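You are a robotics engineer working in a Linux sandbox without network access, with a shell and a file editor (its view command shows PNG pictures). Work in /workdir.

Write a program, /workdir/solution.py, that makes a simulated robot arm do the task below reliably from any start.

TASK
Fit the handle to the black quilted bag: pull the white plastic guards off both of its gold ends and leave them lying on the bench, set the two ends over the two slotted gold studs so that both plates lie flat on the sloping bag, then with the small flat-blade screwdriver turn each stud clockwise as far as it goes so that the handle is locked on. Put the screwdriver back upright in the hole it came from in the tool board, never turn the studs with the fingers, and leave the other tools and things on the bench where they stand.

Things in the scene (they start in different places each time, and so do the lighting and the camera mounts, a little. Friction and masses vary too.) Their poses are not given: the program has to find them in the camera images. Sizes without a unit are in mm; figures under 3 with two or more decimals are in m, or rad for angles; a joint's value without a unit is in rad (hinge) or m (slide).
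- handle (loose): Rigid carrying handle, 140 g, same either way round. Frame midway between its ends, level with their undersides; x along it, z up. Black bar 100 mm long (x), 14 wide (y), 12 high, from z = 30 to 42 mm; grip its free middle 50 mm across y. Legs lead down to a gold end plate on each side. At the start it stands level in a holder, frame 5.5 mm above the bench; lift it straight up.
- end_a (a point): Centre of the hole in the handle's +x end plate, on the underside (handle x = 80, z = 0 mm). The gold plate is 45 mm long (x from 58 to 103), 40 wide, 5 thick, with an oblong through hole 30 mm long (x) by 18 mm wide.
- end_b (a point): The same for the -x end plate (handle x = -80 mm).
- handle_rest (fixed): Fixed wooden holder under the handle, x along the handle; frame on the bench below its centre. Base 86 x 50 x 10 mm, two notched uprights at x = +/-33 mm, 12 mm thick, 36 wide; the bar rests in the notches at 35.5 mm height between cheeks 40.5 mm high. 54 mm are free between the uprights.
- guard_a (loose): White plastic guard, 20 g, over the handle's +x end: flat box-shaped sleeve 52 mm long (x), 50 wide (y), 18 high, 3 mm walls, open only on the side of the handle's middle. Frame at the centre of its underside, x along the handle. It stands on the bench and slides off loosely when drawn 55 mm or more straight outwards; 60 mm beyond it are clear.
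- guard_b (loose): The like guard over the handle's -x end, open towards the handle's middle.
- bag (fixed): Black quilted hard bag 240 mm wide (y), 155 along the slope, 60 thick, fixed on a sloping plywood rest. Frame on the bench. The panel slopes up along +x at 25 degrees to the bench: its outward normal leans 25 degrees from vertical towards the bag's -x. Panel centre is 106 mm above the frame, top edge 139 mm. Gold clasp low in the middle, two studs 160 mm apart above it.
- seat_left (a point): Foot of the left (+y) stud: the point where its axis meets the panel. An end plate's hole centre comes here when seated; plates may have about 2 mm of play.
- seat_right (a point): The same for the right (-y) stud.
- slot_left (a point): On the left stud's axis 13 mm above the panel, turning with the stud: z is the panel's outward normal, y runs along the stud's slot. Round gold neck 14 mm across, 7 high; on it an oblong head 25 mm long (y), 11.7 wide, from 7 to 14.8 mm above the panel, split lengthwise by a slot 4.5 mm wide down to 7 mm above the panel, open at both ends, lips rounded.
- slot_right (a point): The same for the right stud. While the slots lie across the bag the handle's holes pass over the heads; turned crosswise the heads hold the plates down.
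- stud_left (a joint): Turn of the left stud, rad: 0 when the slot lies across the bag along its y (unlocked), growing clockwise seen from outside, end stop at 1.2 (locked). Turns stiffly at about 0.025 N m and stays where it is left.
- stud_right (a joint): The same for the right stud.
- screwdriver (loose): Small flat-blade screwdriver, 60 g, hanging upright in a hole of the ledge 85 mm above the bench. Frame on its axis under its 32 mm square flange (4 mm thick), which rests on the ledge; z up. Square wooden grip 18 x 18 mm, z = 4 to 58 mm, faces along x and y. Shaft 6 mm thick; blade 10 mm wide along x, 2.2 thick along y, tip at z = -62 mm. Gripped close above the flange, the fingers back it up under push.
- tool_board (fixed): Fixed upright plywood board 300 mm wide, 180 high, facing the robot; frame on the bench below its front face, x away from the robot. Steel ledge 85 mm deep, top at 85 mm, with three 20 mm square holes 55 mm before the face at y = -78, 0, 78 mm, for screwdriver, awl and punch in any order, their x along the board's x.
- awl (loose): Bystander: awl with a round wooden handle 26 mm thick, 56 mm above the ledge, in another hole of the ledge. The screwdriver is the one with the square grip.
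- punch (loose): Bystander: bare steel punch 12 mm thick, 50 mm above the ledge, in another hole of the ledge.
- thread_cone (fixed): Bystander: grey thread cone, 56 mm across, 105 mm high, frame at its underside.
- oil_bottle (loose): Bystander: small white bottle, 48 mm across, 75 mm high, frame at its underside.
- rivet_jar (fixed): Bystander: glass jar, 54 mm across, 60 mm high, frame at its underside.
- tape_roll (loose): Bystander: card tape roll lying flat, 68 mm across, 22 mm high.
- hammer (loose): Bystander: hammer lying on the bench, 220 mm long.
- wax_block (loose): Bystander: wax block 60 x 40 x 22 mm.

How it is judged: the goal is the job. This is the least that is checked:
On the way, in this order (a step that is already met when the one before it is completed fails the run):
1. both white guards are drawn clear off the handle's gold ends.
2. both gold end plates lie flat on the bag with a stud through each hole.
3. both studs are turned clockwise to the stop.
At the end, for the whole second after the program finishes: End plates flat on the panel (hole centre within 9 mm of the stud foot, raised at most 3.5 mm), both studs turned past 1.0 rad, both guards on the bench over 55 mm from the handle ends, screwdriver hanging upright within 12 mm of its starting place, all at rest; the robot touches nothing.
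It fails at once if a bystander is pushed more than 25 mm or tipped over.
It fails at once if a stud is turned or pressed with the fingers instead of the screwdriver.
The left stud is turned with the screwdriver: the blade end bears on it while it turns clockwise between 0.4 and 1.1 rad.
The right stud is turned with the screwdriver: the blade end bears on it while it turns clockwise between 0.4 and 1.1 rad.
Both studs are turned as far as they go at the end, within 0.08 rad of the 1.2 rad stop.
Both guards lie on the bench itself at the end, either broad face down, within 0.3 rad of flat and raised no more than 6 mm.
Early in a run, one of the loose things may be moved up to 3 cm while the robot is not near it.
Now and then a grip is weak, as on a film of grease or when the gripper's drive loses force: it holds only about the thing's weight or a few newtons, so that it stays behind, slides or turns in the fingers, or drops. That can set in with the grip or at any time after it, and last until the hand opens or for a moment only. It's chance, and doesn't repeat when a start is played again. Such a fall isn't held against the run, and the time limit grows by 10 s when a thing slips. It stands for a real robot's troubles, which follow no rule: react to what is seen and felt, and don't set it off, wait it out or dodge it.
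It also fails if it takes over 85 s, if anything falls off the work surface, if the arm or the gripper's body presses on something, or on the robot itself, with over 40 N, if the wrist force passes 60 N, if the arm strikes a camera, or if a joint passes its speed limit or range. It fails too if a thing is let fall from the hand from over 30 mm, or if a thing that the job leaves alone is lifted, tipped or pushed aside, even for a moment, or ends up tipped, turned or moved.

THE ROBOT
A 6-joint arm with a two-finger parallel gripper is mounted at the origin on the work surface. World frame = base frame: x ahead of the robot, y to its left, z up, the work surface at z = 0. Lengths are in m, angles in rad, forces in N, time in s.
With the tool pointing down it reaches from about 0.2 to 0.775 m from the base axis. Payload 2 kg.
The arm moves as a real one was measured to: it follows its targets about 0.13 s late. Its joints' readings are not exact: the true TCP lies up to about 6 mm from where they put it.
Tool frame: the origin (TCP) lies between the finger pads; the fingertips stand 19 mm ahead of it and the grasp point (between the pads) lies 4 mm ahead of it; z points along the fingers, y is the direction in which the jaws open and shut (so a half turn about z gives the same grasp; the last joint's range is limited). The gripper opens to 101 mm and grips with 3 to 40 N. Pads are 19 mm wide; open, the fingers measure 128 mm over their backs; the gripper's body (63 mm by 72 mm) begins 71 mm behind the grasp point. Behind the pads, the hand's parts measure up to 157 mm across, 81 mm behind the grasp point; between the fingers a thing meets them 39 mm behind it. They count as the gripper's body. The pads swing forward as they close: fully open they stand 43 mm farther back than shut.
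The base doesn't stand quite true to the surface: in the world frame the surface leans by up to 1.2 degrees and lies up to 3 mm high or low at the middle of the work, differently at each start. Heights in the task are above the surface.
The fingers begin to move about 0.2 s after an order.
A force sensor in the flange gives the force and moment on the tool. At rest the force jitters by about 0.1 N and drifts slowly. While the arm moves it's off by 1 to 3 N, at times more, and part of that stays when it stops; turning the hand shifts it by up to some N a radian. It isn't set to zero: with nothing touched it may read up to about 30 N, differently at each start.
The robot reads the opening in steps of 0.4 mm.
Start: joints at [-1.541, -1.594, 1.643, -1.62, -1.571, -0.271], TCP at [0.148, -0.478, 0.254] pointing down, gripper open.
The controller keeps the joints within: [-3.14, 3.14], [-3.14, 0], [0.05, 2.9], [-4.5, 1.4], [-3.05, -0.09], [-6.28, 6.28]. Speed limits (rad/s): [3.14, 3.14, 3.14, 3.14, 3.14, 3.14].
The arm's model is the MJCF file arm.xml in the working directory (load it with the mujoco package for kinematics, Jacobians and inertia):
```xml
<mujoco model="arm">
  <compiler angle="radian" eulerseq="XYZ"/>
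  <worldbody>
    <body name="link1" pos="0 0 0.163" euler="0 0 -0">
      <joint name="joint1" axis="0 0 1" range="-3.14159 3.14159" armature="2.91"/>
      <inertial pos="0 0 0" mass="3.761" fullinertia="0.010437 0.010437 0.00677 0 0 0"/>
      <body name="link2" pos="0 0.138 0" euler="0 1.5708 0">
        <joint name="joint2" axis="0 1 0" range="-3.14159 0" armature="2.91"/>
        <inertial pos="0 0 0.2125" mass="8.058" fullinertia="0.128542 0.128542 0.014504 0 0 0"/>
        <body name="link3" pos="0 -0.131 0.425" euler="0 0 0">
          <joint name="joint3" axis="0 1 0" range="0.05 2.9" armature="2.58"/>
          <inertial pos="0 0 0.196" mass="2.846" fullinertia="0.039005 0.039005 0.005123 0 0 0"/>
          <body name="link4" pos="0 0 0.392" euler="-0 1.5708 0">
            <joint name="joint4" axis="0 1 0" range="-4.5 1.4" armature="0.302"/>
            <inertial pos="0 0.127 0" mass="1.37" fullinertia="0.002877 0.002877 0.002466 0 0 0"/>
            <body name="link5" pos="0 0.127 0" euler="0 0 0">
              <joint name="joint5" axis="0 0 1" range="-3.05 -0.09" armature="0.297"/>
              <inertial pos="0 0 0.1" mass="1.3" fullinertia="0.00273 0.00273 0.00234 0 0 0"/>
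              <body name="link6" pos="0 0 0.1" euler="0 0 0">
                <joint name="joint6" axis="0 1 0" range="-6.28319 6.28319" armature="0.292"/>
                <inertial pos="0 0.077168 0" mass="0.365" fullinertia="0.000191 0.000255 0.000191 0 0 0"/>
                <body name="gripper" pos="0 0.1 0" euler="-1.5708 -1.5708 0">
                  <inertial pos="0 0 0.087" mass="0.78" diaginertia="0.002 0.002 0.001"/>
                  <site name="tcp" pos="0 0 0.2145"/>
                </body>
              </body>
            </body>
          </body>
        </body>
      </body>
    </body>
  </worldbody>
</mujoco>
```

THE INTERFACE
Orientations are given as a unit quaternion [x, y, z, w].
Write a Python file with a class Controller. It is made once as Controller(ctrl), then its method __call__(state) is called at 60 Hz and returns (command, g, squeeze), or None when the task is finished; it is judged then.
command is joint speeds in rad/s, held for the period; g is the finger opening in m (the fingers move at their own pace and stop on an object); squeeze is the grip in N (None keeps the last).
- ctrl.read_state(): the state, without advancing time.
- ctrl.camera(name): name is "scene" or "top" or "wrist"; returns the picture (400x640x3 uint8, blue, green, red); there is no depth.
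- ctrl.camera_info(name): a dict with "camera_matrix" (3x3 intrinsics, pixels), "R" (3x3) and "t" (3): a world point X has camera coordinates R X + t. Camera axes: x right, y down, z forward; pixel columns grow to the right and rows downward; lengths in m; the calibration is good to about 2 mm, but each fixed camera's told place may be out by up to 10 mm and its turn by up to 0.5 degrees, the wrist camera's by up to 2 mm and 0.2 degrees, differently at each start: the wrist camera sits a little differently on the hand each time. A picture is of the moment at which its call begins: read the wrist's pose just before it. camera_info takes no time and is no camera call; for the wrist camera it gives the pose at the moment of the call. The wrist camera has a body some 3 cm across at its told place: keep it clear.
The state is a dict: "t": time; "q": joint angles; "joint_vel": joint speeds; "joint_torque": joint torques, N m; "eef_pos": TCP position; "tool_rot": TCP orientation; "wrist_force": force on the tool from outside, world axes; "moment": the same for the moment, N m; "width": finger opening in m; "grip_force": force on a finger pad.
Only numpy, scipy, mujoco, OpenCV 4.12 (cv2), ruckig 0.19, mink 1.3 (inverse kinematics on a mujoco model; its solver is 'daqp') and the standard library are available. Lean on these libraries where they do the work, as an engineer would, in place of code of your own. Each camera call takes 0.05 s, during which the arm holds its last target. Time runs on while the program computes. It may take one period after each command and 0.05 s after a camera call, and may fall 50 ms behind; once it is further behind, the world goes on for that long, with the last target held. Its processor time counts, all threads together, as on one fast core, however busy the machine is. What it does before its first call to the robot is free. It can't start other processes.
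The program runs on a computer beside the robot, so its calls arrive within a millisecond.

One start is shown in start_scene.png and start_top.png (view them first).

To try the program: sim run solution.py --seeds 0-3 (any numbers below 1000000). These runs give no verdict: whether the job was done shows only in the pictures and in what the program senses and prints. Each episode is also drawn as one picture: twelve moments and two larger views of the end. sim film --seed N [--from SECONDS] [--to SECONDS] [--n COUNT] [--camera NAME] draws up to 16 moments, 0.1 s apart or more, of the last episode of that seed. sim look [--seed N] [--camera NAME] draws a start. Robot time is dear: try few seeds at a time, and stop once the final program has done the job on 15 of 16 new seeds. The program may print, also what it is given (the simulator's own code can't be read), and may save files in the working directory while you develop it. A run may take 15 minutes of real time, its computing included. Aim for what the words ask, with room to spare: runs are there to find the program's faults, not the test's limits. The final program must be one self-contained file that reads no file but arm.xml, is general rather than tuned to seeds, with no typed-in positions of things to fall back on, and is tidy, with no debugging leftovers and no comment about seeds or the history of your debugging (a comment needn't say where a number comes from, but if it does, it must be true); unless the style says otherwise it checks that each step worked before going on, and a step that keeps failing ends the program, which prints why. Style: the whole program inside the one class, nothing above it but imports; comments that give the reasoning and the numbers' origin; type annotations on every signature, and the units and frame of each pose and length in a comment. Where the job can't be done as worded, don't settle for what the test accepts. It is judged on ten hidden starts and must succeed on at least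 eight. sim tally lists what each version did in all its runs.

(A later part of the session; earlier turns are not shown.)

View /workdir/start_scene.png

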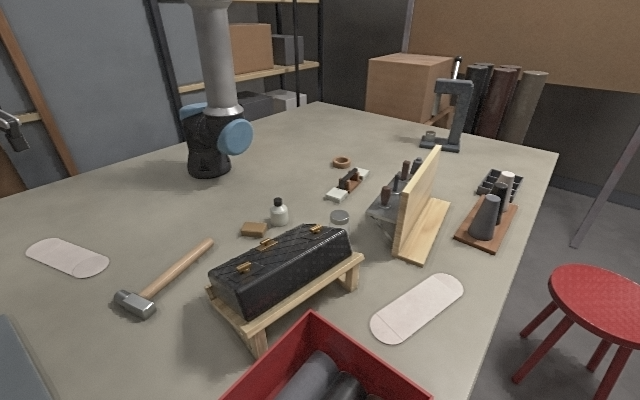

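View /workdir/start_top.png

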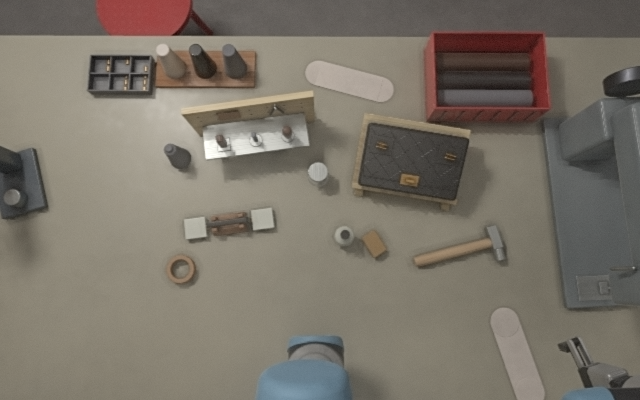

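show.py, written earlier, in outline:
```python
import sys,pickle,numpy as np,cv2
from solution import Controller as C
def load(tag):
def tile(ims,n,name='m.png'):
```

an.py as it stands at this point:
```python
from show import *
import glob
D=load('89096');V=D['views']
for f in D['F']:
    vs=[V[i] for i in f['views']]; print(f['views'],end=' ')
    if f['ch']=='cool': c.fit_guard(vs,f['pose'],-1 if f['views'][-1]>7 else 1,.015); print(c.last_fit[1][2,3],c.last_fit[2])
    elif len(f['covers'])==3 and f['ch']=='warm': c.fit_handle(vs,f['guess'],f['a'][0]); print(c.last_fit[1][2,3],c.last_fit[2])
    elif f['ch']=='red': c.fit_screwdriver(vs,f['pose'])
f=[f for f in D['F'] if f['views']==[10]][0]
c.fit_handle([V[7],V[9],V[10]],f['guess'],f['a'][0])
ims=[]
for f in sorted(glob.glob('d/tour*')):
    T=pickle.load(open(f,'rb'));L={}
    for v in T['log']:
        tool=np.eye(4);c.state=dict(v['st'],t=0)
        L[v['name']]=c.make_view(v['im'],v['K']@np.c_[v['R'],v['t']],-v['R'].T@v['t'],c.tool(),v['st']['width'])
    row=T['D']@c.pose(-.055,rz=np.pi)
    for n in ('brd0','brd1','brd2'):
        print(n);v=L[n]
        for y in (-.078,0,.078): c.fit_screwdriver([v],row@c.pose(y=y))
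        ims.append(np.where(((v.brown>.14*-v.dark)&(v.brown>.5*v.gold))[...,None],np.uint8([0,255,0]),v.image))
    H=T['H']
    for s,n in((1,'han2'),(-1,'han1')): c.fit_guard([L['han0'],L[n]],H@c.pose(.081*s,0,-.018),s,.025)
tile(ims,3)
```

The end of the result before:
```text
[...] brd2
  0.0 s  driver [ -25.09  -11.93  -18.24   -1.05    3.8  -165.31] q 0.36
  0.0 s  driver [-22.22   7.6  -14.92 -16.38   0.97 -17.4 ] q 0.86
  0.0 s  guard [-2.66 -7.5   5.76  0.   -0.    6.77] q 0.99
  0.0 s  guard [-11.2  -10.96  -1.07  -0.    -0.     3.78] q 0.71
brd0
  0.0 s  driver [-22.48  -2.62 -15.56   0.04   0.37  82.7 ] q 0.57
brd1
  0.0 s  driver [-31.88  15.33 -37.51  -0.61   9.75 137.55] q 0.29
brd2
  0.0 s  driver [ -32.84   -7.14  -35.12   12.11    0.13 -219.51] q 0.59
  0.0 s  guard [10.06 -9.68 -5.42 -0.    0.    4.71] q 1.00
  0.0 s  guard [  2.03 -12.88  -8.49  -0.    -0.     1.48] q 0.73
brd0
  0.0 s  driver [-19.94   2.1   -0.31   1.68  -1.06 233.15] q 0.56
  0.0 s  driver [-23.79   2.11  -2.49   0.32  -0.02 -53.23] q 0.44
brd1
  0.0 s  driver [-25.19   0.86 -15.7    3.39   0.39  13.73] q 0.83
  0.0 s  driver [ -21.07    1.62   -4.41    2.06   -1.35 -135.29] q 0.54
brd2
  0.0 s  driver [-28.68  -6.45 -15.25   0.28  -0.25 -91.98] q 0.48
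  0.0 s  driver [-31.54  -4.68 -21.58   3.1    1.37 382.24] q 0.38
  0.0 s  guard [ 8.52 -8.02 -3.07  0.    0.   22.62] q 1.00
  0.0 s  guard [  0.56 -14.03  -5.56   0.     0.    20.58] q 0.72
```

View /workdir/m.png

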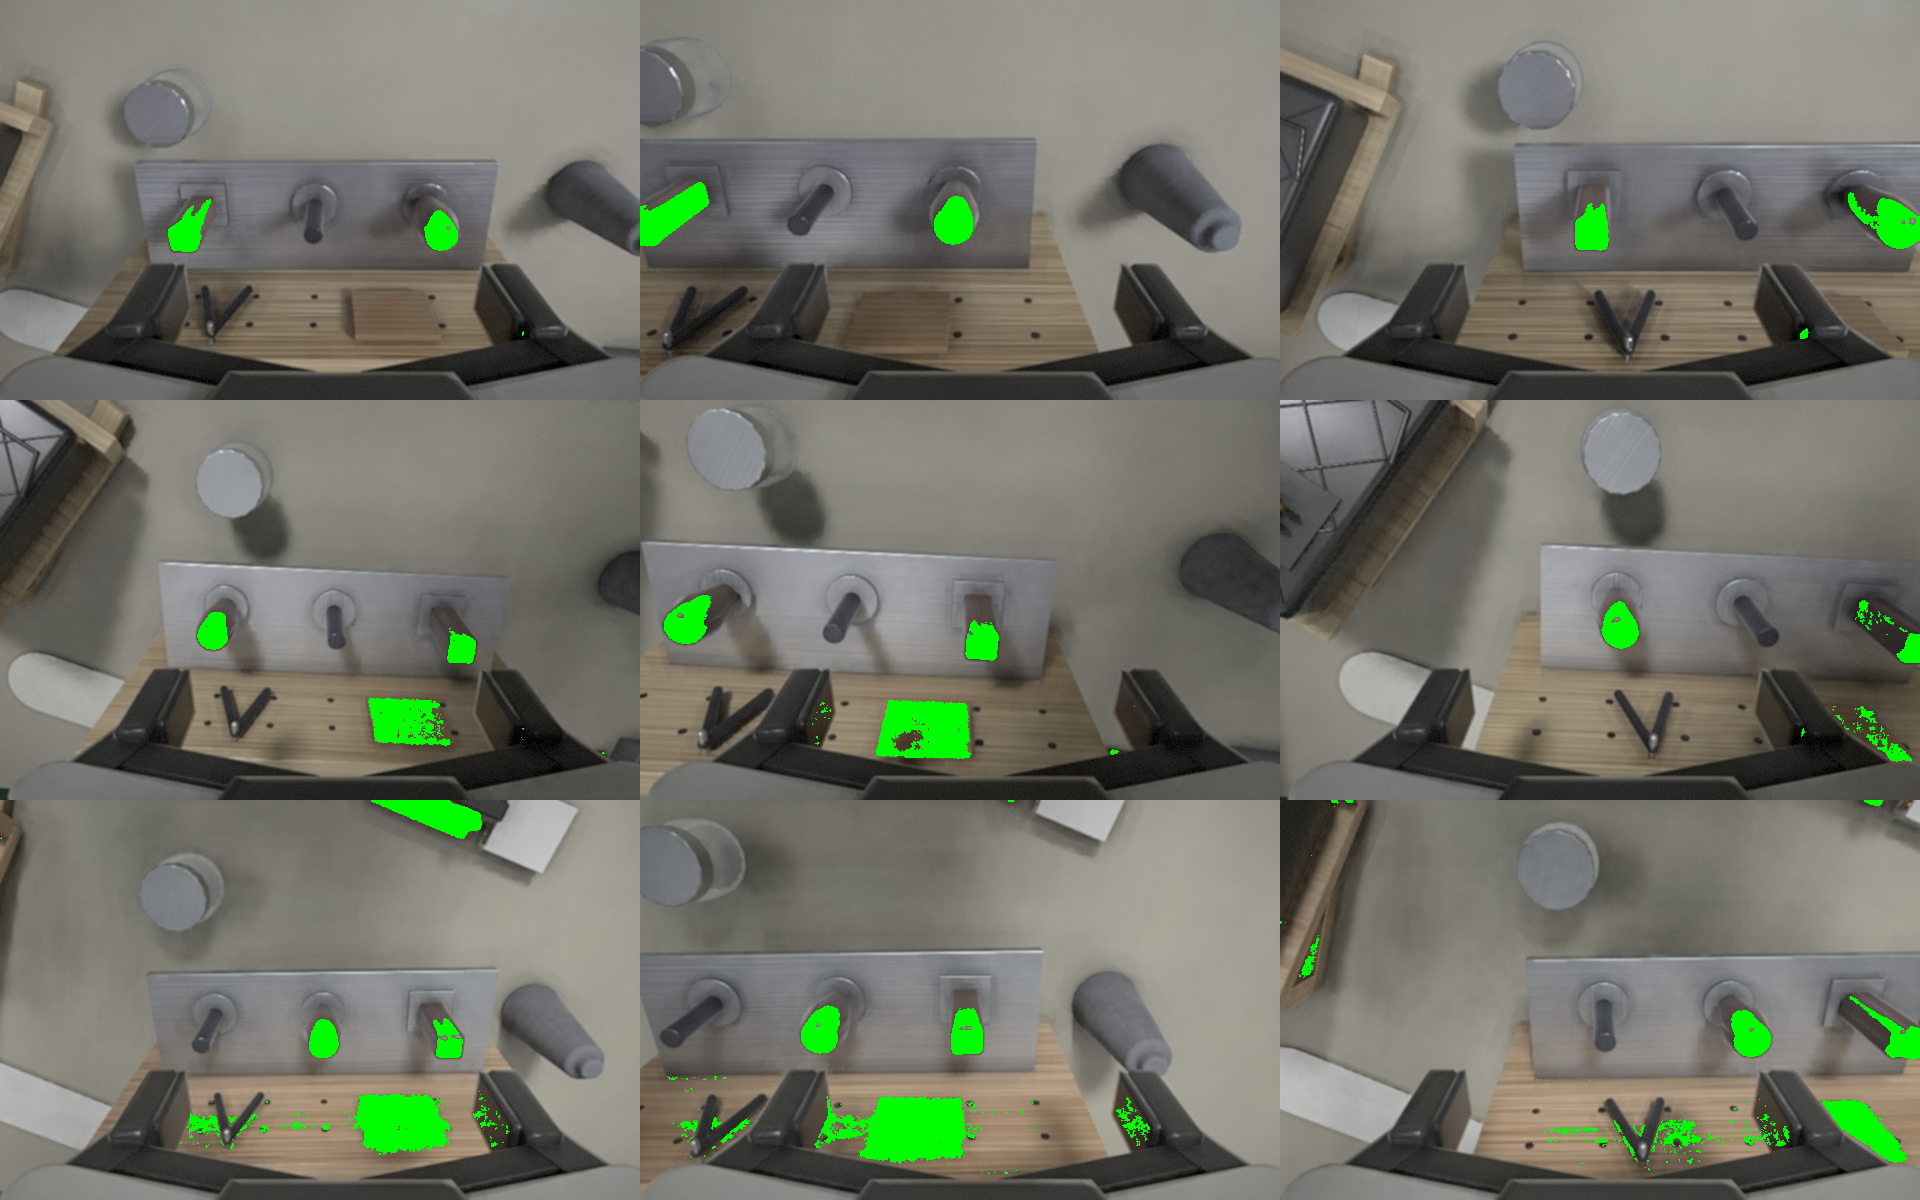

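```bash
cd /workdir; cat > an.py <<'E'
from show import *
import glob
ims=[]
for f in sorted(glob.glob('d/tour*')):
    T=pickle.load(open(f,'rb'));L={}
    for v in T['log']:
        tool=np.eye(4);c.state=dict(v['st'],t=0)
        w=L[v['name']]=c.make_view(v['im'],v['K']@np.c_[v['R'],v['t']],-v['R'].T@v['t'],c.tool(),v['st']['width'])
        w.cool=-w.gold; w.lr=np.log((w.brown-w.dark)/-w.dark)*100
    bench=np.median(L['top'].warm[100:330,100:540])
    row=T['D']@c.pose(-.055,rz=np.pi)
    row,s=c.search(L['brd0'],row,[(0,0,110,280,0),(-12.5,0,85,236,-1)],.04,np.radians(np.arange(-8,9,2)),.003,bench); print(s)
    for W in (114,116,118,120):
      for vs in (['brd0'],['brd0','brd1','brd2']):
        r,q=c.fit([L[n] for n in vs],'cool',row,[c.box((-55,30),(-W,W),(0,))],[],(.01,.01,.01,.005,.002,.05),(10,5,3),contrast=1,swell=.05)
        print(W,len(vs),c.offset(row,r)*1e3,round(q,2))
    r,q=c.fit([L['brd0']],'cool',row,[c.box((-55,30),(-118,118),(0,))],[],(.01,.01,.01,.005,.002,.05),(10,5,3),contrast=1,swell=.05)
    for n in ('brd0','brd1','brd2'):
        v=L[n]; im=v.image.copy(); o=[]
        P,N=c.outline(v,r,[c.box((-55,30),(-118,118),(0,))],[])
        for u in c.project(v,c.apply(r,P)): cv2.circle(im,tuple(u.round().astype(int).tolist()),0,(0,255,0),-1)
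        for ch in ('brown','lr'):
          for y in (-.078,0,.078):
            g=r@c.pose(y=y); parts=[c.box((-9,9),(-9,9),(4,58))]
            p,q=c.fit([v],ch,g,parts,[],(.005,.005,1e-5,1e-5,1e-5,.01),(8,4,3),contrast=1.2,swell=.05); o.append('%.2f %s'%(q,(c.offset(g,p)[:2]*1e3).round(1)))
            if ch=='brown':
              for u in c.project(v,c.apply(p,c.outline(v,p,parts,[])[0])): cv2.circle(im,tuple(u.round().astype(int).tolist()),0,(0,255,0),-1)
        print(n,*o); ims.append(im)
tile(ims,3)
E
python an.py
```

View /workdir/m.png

```text
0.7106721
114 1 [ -0.47  -9.38 -10.41   0.2    0.06   8.54] 0.12
114 3 [  8.19   0.55  -4.95  -0.25   0.04 130.61] 0.03
116 1 [-0. -0.  0.  0.  0.  0.] 0.0
116 3 [  6.53   4.6   -7.48  -0.19   0.04 123.31] 0.03
118 1 [-0. -0.  0.  0.  0.  0.] 0.0
118 3 [ 3.91  3.48 -9.82 -0.38  0.03 91.75] 0.05
120 1 [-0. -0.  0.  0.  0.  0.] 0.0
120 3 [ 6.28  0.38 -5.74 -0.54 -0.01 98.08] 0.03
brd0 0.00 [0. 0.] 0.00 [-0. -0.] 0.00 [-0.  0.] 0.00 [0. 0.] 0.00 [-0. -0.] 0.00 [-0.  0.]
brd1 0.00 [0. 0.] 0.00 [-0. -0.] 0.00 [-0.  0.] 0.00 [0. 0.] 0.00 [-0. -0.] 0.00 [-0.  0.]
brd2 0.00 [0. 0.] 0.00 [-0. -0.] 0.00 [-0.  0.] 0.00 [0. 0.] 0.00 [-0. -0.] 0.00 [-0.  0.]
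0.6906774
114 1 [  3.22  -7.87 -10.06  -0.18   0.06  38.32] 0.11
114 3 [-0.21 -3.33 -2.71 -2.04  0.04 72.44] 0.09
116 1 [ 9.52 10.71 17.92  0.27  0.03 92.05] 0.18
116 3 [ 4.07 -3.15 10.37 94.2   0.23 15.87] 0.09
118 1 [12.29 19.43 33.03 -0.54  0.   71.47] 0.12
118 3 [  0.5   -4.42  -6.58  -0.33   0.33 -12.86] 0.06
120 1 [ 7.88  9.37  8.77  0.04  0.04 74.94] 0.15
120 3 [ 3.62  2.86  5.67 12.04  0.19  7.75] 0.04
brd0 0.00 [0. 0.] 0.00 [0. 0.] 0.00 [0. 0.] 0.00 [0. 0.] 0.00 [0. 0.] 0.00 [0. 0.]
brd1 0.00 [0. 0.] 0.00 [0. 0.] 0.00 [0. 0.] 0.00 [0. 0.] 0.00 [0. 0.] 0.00 [0. 0.]
brd2 0.00 [0. 0.] 0.00 [0. 0.] 0.00 [0. 0.] 0.00 [0. 0.] 0.00 [0. 0.] 0.00 [0. 0.]
0.6693739
114 1 [   2.02    2.03   -0.01    1.96    0.19 -106.07] 0.18
114 3 [  -6.56    5.    -15.     92.37    0.04 -113.42] 0.16
116 1 [   7.93   -8.67   18.17    1.28   -0.01 -117.87] 0.32
116 3 [  -7.36    3.08  -15.22   92.53    0.04 -114.76] 0.16
118 1 [   4.71   -8.33   13.29    0.96   -0.03 -120.64] 0.33
118 3 [  -8.63    1.48  -18.09  113.75   -0.01 -117.2 ] 0.17
120 1 [   0.78   -7.89    8.82    4.22    0.05 -112.01] 0.31
120 3 [  4.26  -3.61   8.21 -42.04   0.18 -32.94] 0.07
brd0 0.00 [ 0. -0.] 0.00 [ 0. -0.] 0.00 [0. 0.] 0.00 [ 0. -0.] 0.00 [ 0. -0.] 0.00 [0. 0.]
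brd1 0.00 [ 0. -0.] 0.00 [ 0. -0.] 0.00 [0. 0.] 0.00 [ 0. -0.] 0.00 [ 0. -0.] 0.00 [0. 0.]
brd2 0.00 [ 0. -0.] 0.00 [ 0. -0.] 0.00 [0. 0.] 0.00 [ 0. -0.] 0.00 [ 0. -0.] 0.00 [0. 0.]
```

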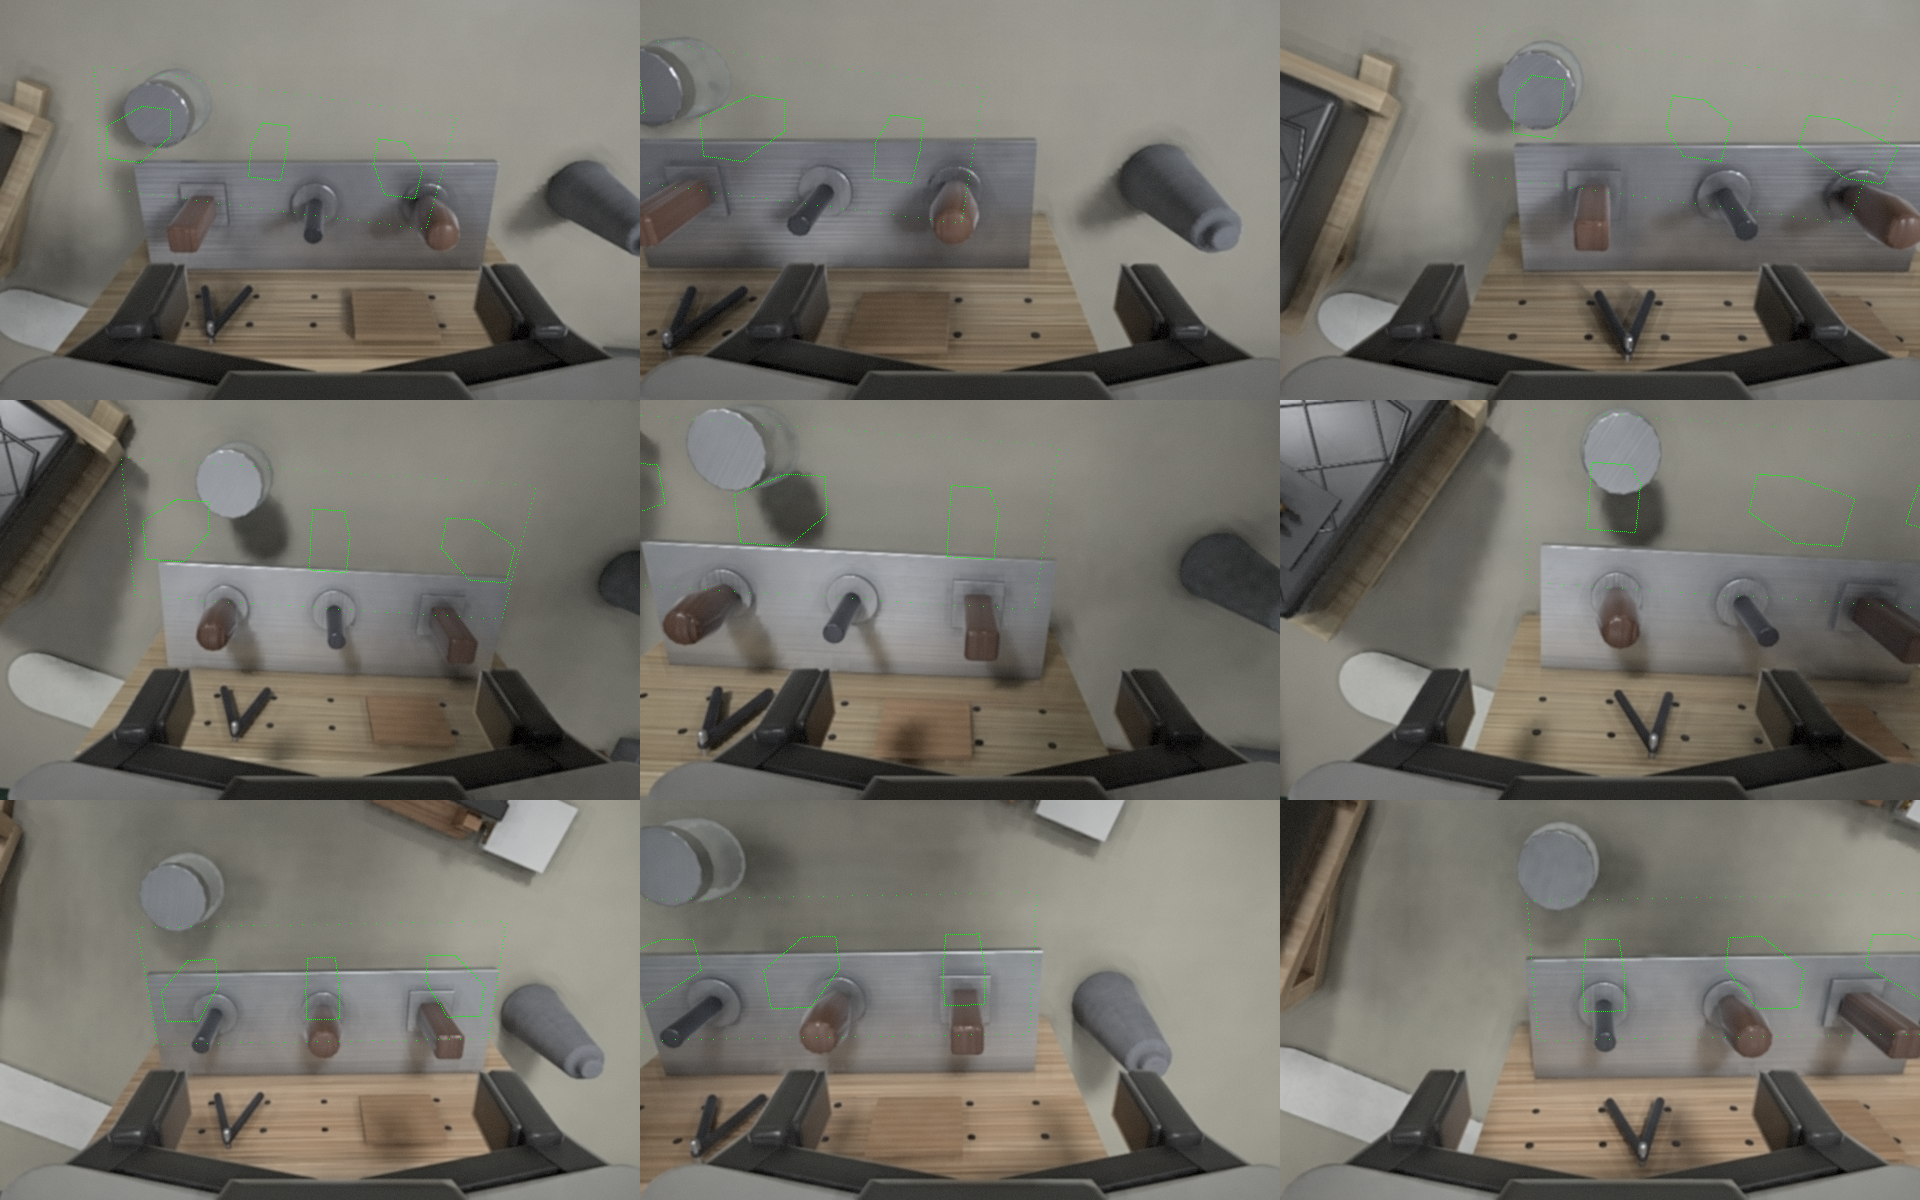

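```bash
cd /workdir; cat > an2.py <<'E'
from show import *
import glob
for f in sorted(glob.glob('d/tour*')):
    T=pickle.load(open(f,'rb'));L={v['name']:c.make_view(v['im'],None,None,None,None) for v in T['log']}
    m=lambda n,a,b,x,y:round(float(np.median(L[n].warm[a:b,x:y])),3)
    print('top',m('top',100,330,100,540),'bench',m('brd0',0,100,200,500),m('han0',0,230,0,640),'ledge',m('brd0',175,190,250,290),m('brd0',240,260,250,290),'guard',m('han2',150,190,320,370),'wood',m('brd0',290,350,270,340))
E
python an2.py
sed -i "s/bench=np.median(L\['top'\].warm\[100:330,100:540\])/bench=np.median(L['brd0'].warm[:120])/; s/\[(0,0,110,280,0),(-12.5,0,85,236,-1)\]/[(0,0,110,280,0),(-12.5,0,85,236,-.6),(-62,0,14,236,1)]/" an.py; python an.py
```

View /workdir/m.png

```text
top 0.137 bench 0.065 0.071 ledge -0.062 0.008 guard -0.006 wood 0.268
top 0.165 bench 0.074 0.072 ledge -0.034 0.029 guard -0.003 wood 0.261
top 0.146 bench 0.088 0.081 ledge -0.033 0.062 guard -0.01 wood 0.332
0.22587931
114 1 [ -1.26   1.18   7.36  -5.89   0.05 -64.67] 0.52
114 3 [ -1.02   0.1    7.58   1.54  -1.31 -62.37] 0.31
116 1 [ -1.52  -0.78   7.13  -4.91   0.05 -65.39] 0.51
116 3 [ -1.16  -1.9    7.68   1.07  -1.01 -63.02] 0.3
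118 1 [ -1.53  -2.83   7.46  -6.04   0.05 -65.23] 0.51
118 3 [ -1.25  -3.89   7.62   1.25  -1.15 -61.95] 0.31
120 1 [ -1.72  -4.68   7.25  -4.07   0.06 -65.57] 0.5
120 3 [ -1.42  -5.88   7.48   2.18  -1.21 -61.96] 0.29
brd0 0.00 [0. 0.] 0.00 [-0.  0.] 0.00 [0. 0.] 0.00 [0. 0.] 0.00 [-0.  0.] 0.00 [0. 0.]
brd1 0.00 [0. 0.] 0.00 [-0.  0.] 0.00 [0. 0.] 0.00 [0. 0.] 0.00 [-0.  0.] 0.00 [0. 0.]
brd2 0.00 [0. 0.] 0.00 [-0.  0.] 0.00 [0. 0.] 0.00 [0. 0.] 0.00 [-0.  0.] 0.00 [0. 0.]
0.27996874
114 1 [  0.18  -3.1    2.37   0.75   0.06 -16.83] 0.72
114 3 [ -2.34  -7.02  -3.65  19.    25.73 -19.38] 0.45
116 1 [  0.24  -1.06   2.44   0.54   0.06 -16.57] 0.71
116 3 [ -1.22  -4.7   -1.15  30.36  11.93 -24.1 ] 0.44
118 1 [  0.34   0.98   2.54   0.64   0.07 -16.44] 0.72
118 3 [ -1.7   -2.91  -2.35  25.65  19.47 -21.72] 0.45
120 1 [  3.07   6.06   8.75  -0.25 -25.29 -16.63] 0.96
120 3 [  1.45   2.23   4.6   22.2   -5.94 -21.05] 0.4
brd0 0.20 [3.1 4.4] 0.00 [ 0. -0.] 0.22 [ 4.6 -0.2] 0.22 [ 3.5 -2.7] 0.00 [ 0. -0.] 0.36 [4.6 0.7]
brd1 0.69 [0.4 4.5] 0.00 [ 0. -0.] 0.16 [-2.4  0.9] 0.80 [2.9 4. ] 0.00 [ 0. -0.] 0.13 [-3.7  2.3]
brd2 0.00 [-0.  0.] 0.00 [ 0. -0.] 0.36 [4.2 5.7] 0.47 [-0.2  5.2] 0.00 [ 0. -0.] 0.27 [4.3 5.6]
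0.2856825
114 1 [-1.07 -3.86  1.1   1.45 -0.04 13.63] 0.78
114 3 [-3.09 -7.5  -3.9  28.55 19.43  6.18] 0.44
116 1 [-1.06 -1.89  1.15  2.25 -0.01 12.63] 0.78
116 3 [-2.67 -5.28 -2.84 30.86 13.46  5.05] 0.44
118 1 [-1.07  0.15  1.23  2.22 -0.02 13.07] 0.78
118 3 [  1.29  -1.79   6.5   61.07 -28.54  -9.04] 0.41
120 1 [  2.02   5.37   8.48   0.99 -33.55  14.37] 0.98
120 3 [  0.12   0.79   3.84  35.48 -15.87   2.17] 0.43
brd0 0.24 [ 2.2 -1.1] 0.31 [3.5 4.8] 0.00 [0. 0.] 0.20 [ 2.4 -1. ] 0.27 [4.1 4.9] 0.00 [0. 0.]
brd1 0.74 [2.5 3.8] 0.23 [-0.7 -0.5] 0.00 [0. 0.] 0.49 [2.9 3.6] 0.22 [-1.  -0.6] 0.00 [0. 0.]
brd2 0.39 [-4.1  6.8] 0.10 [-4.3 -0.9] 0.00 [0. 0.] 0.44 [-0.7  4.8] 0.12 [-4.2 -0.4] 0.00 [0. 0.]
```

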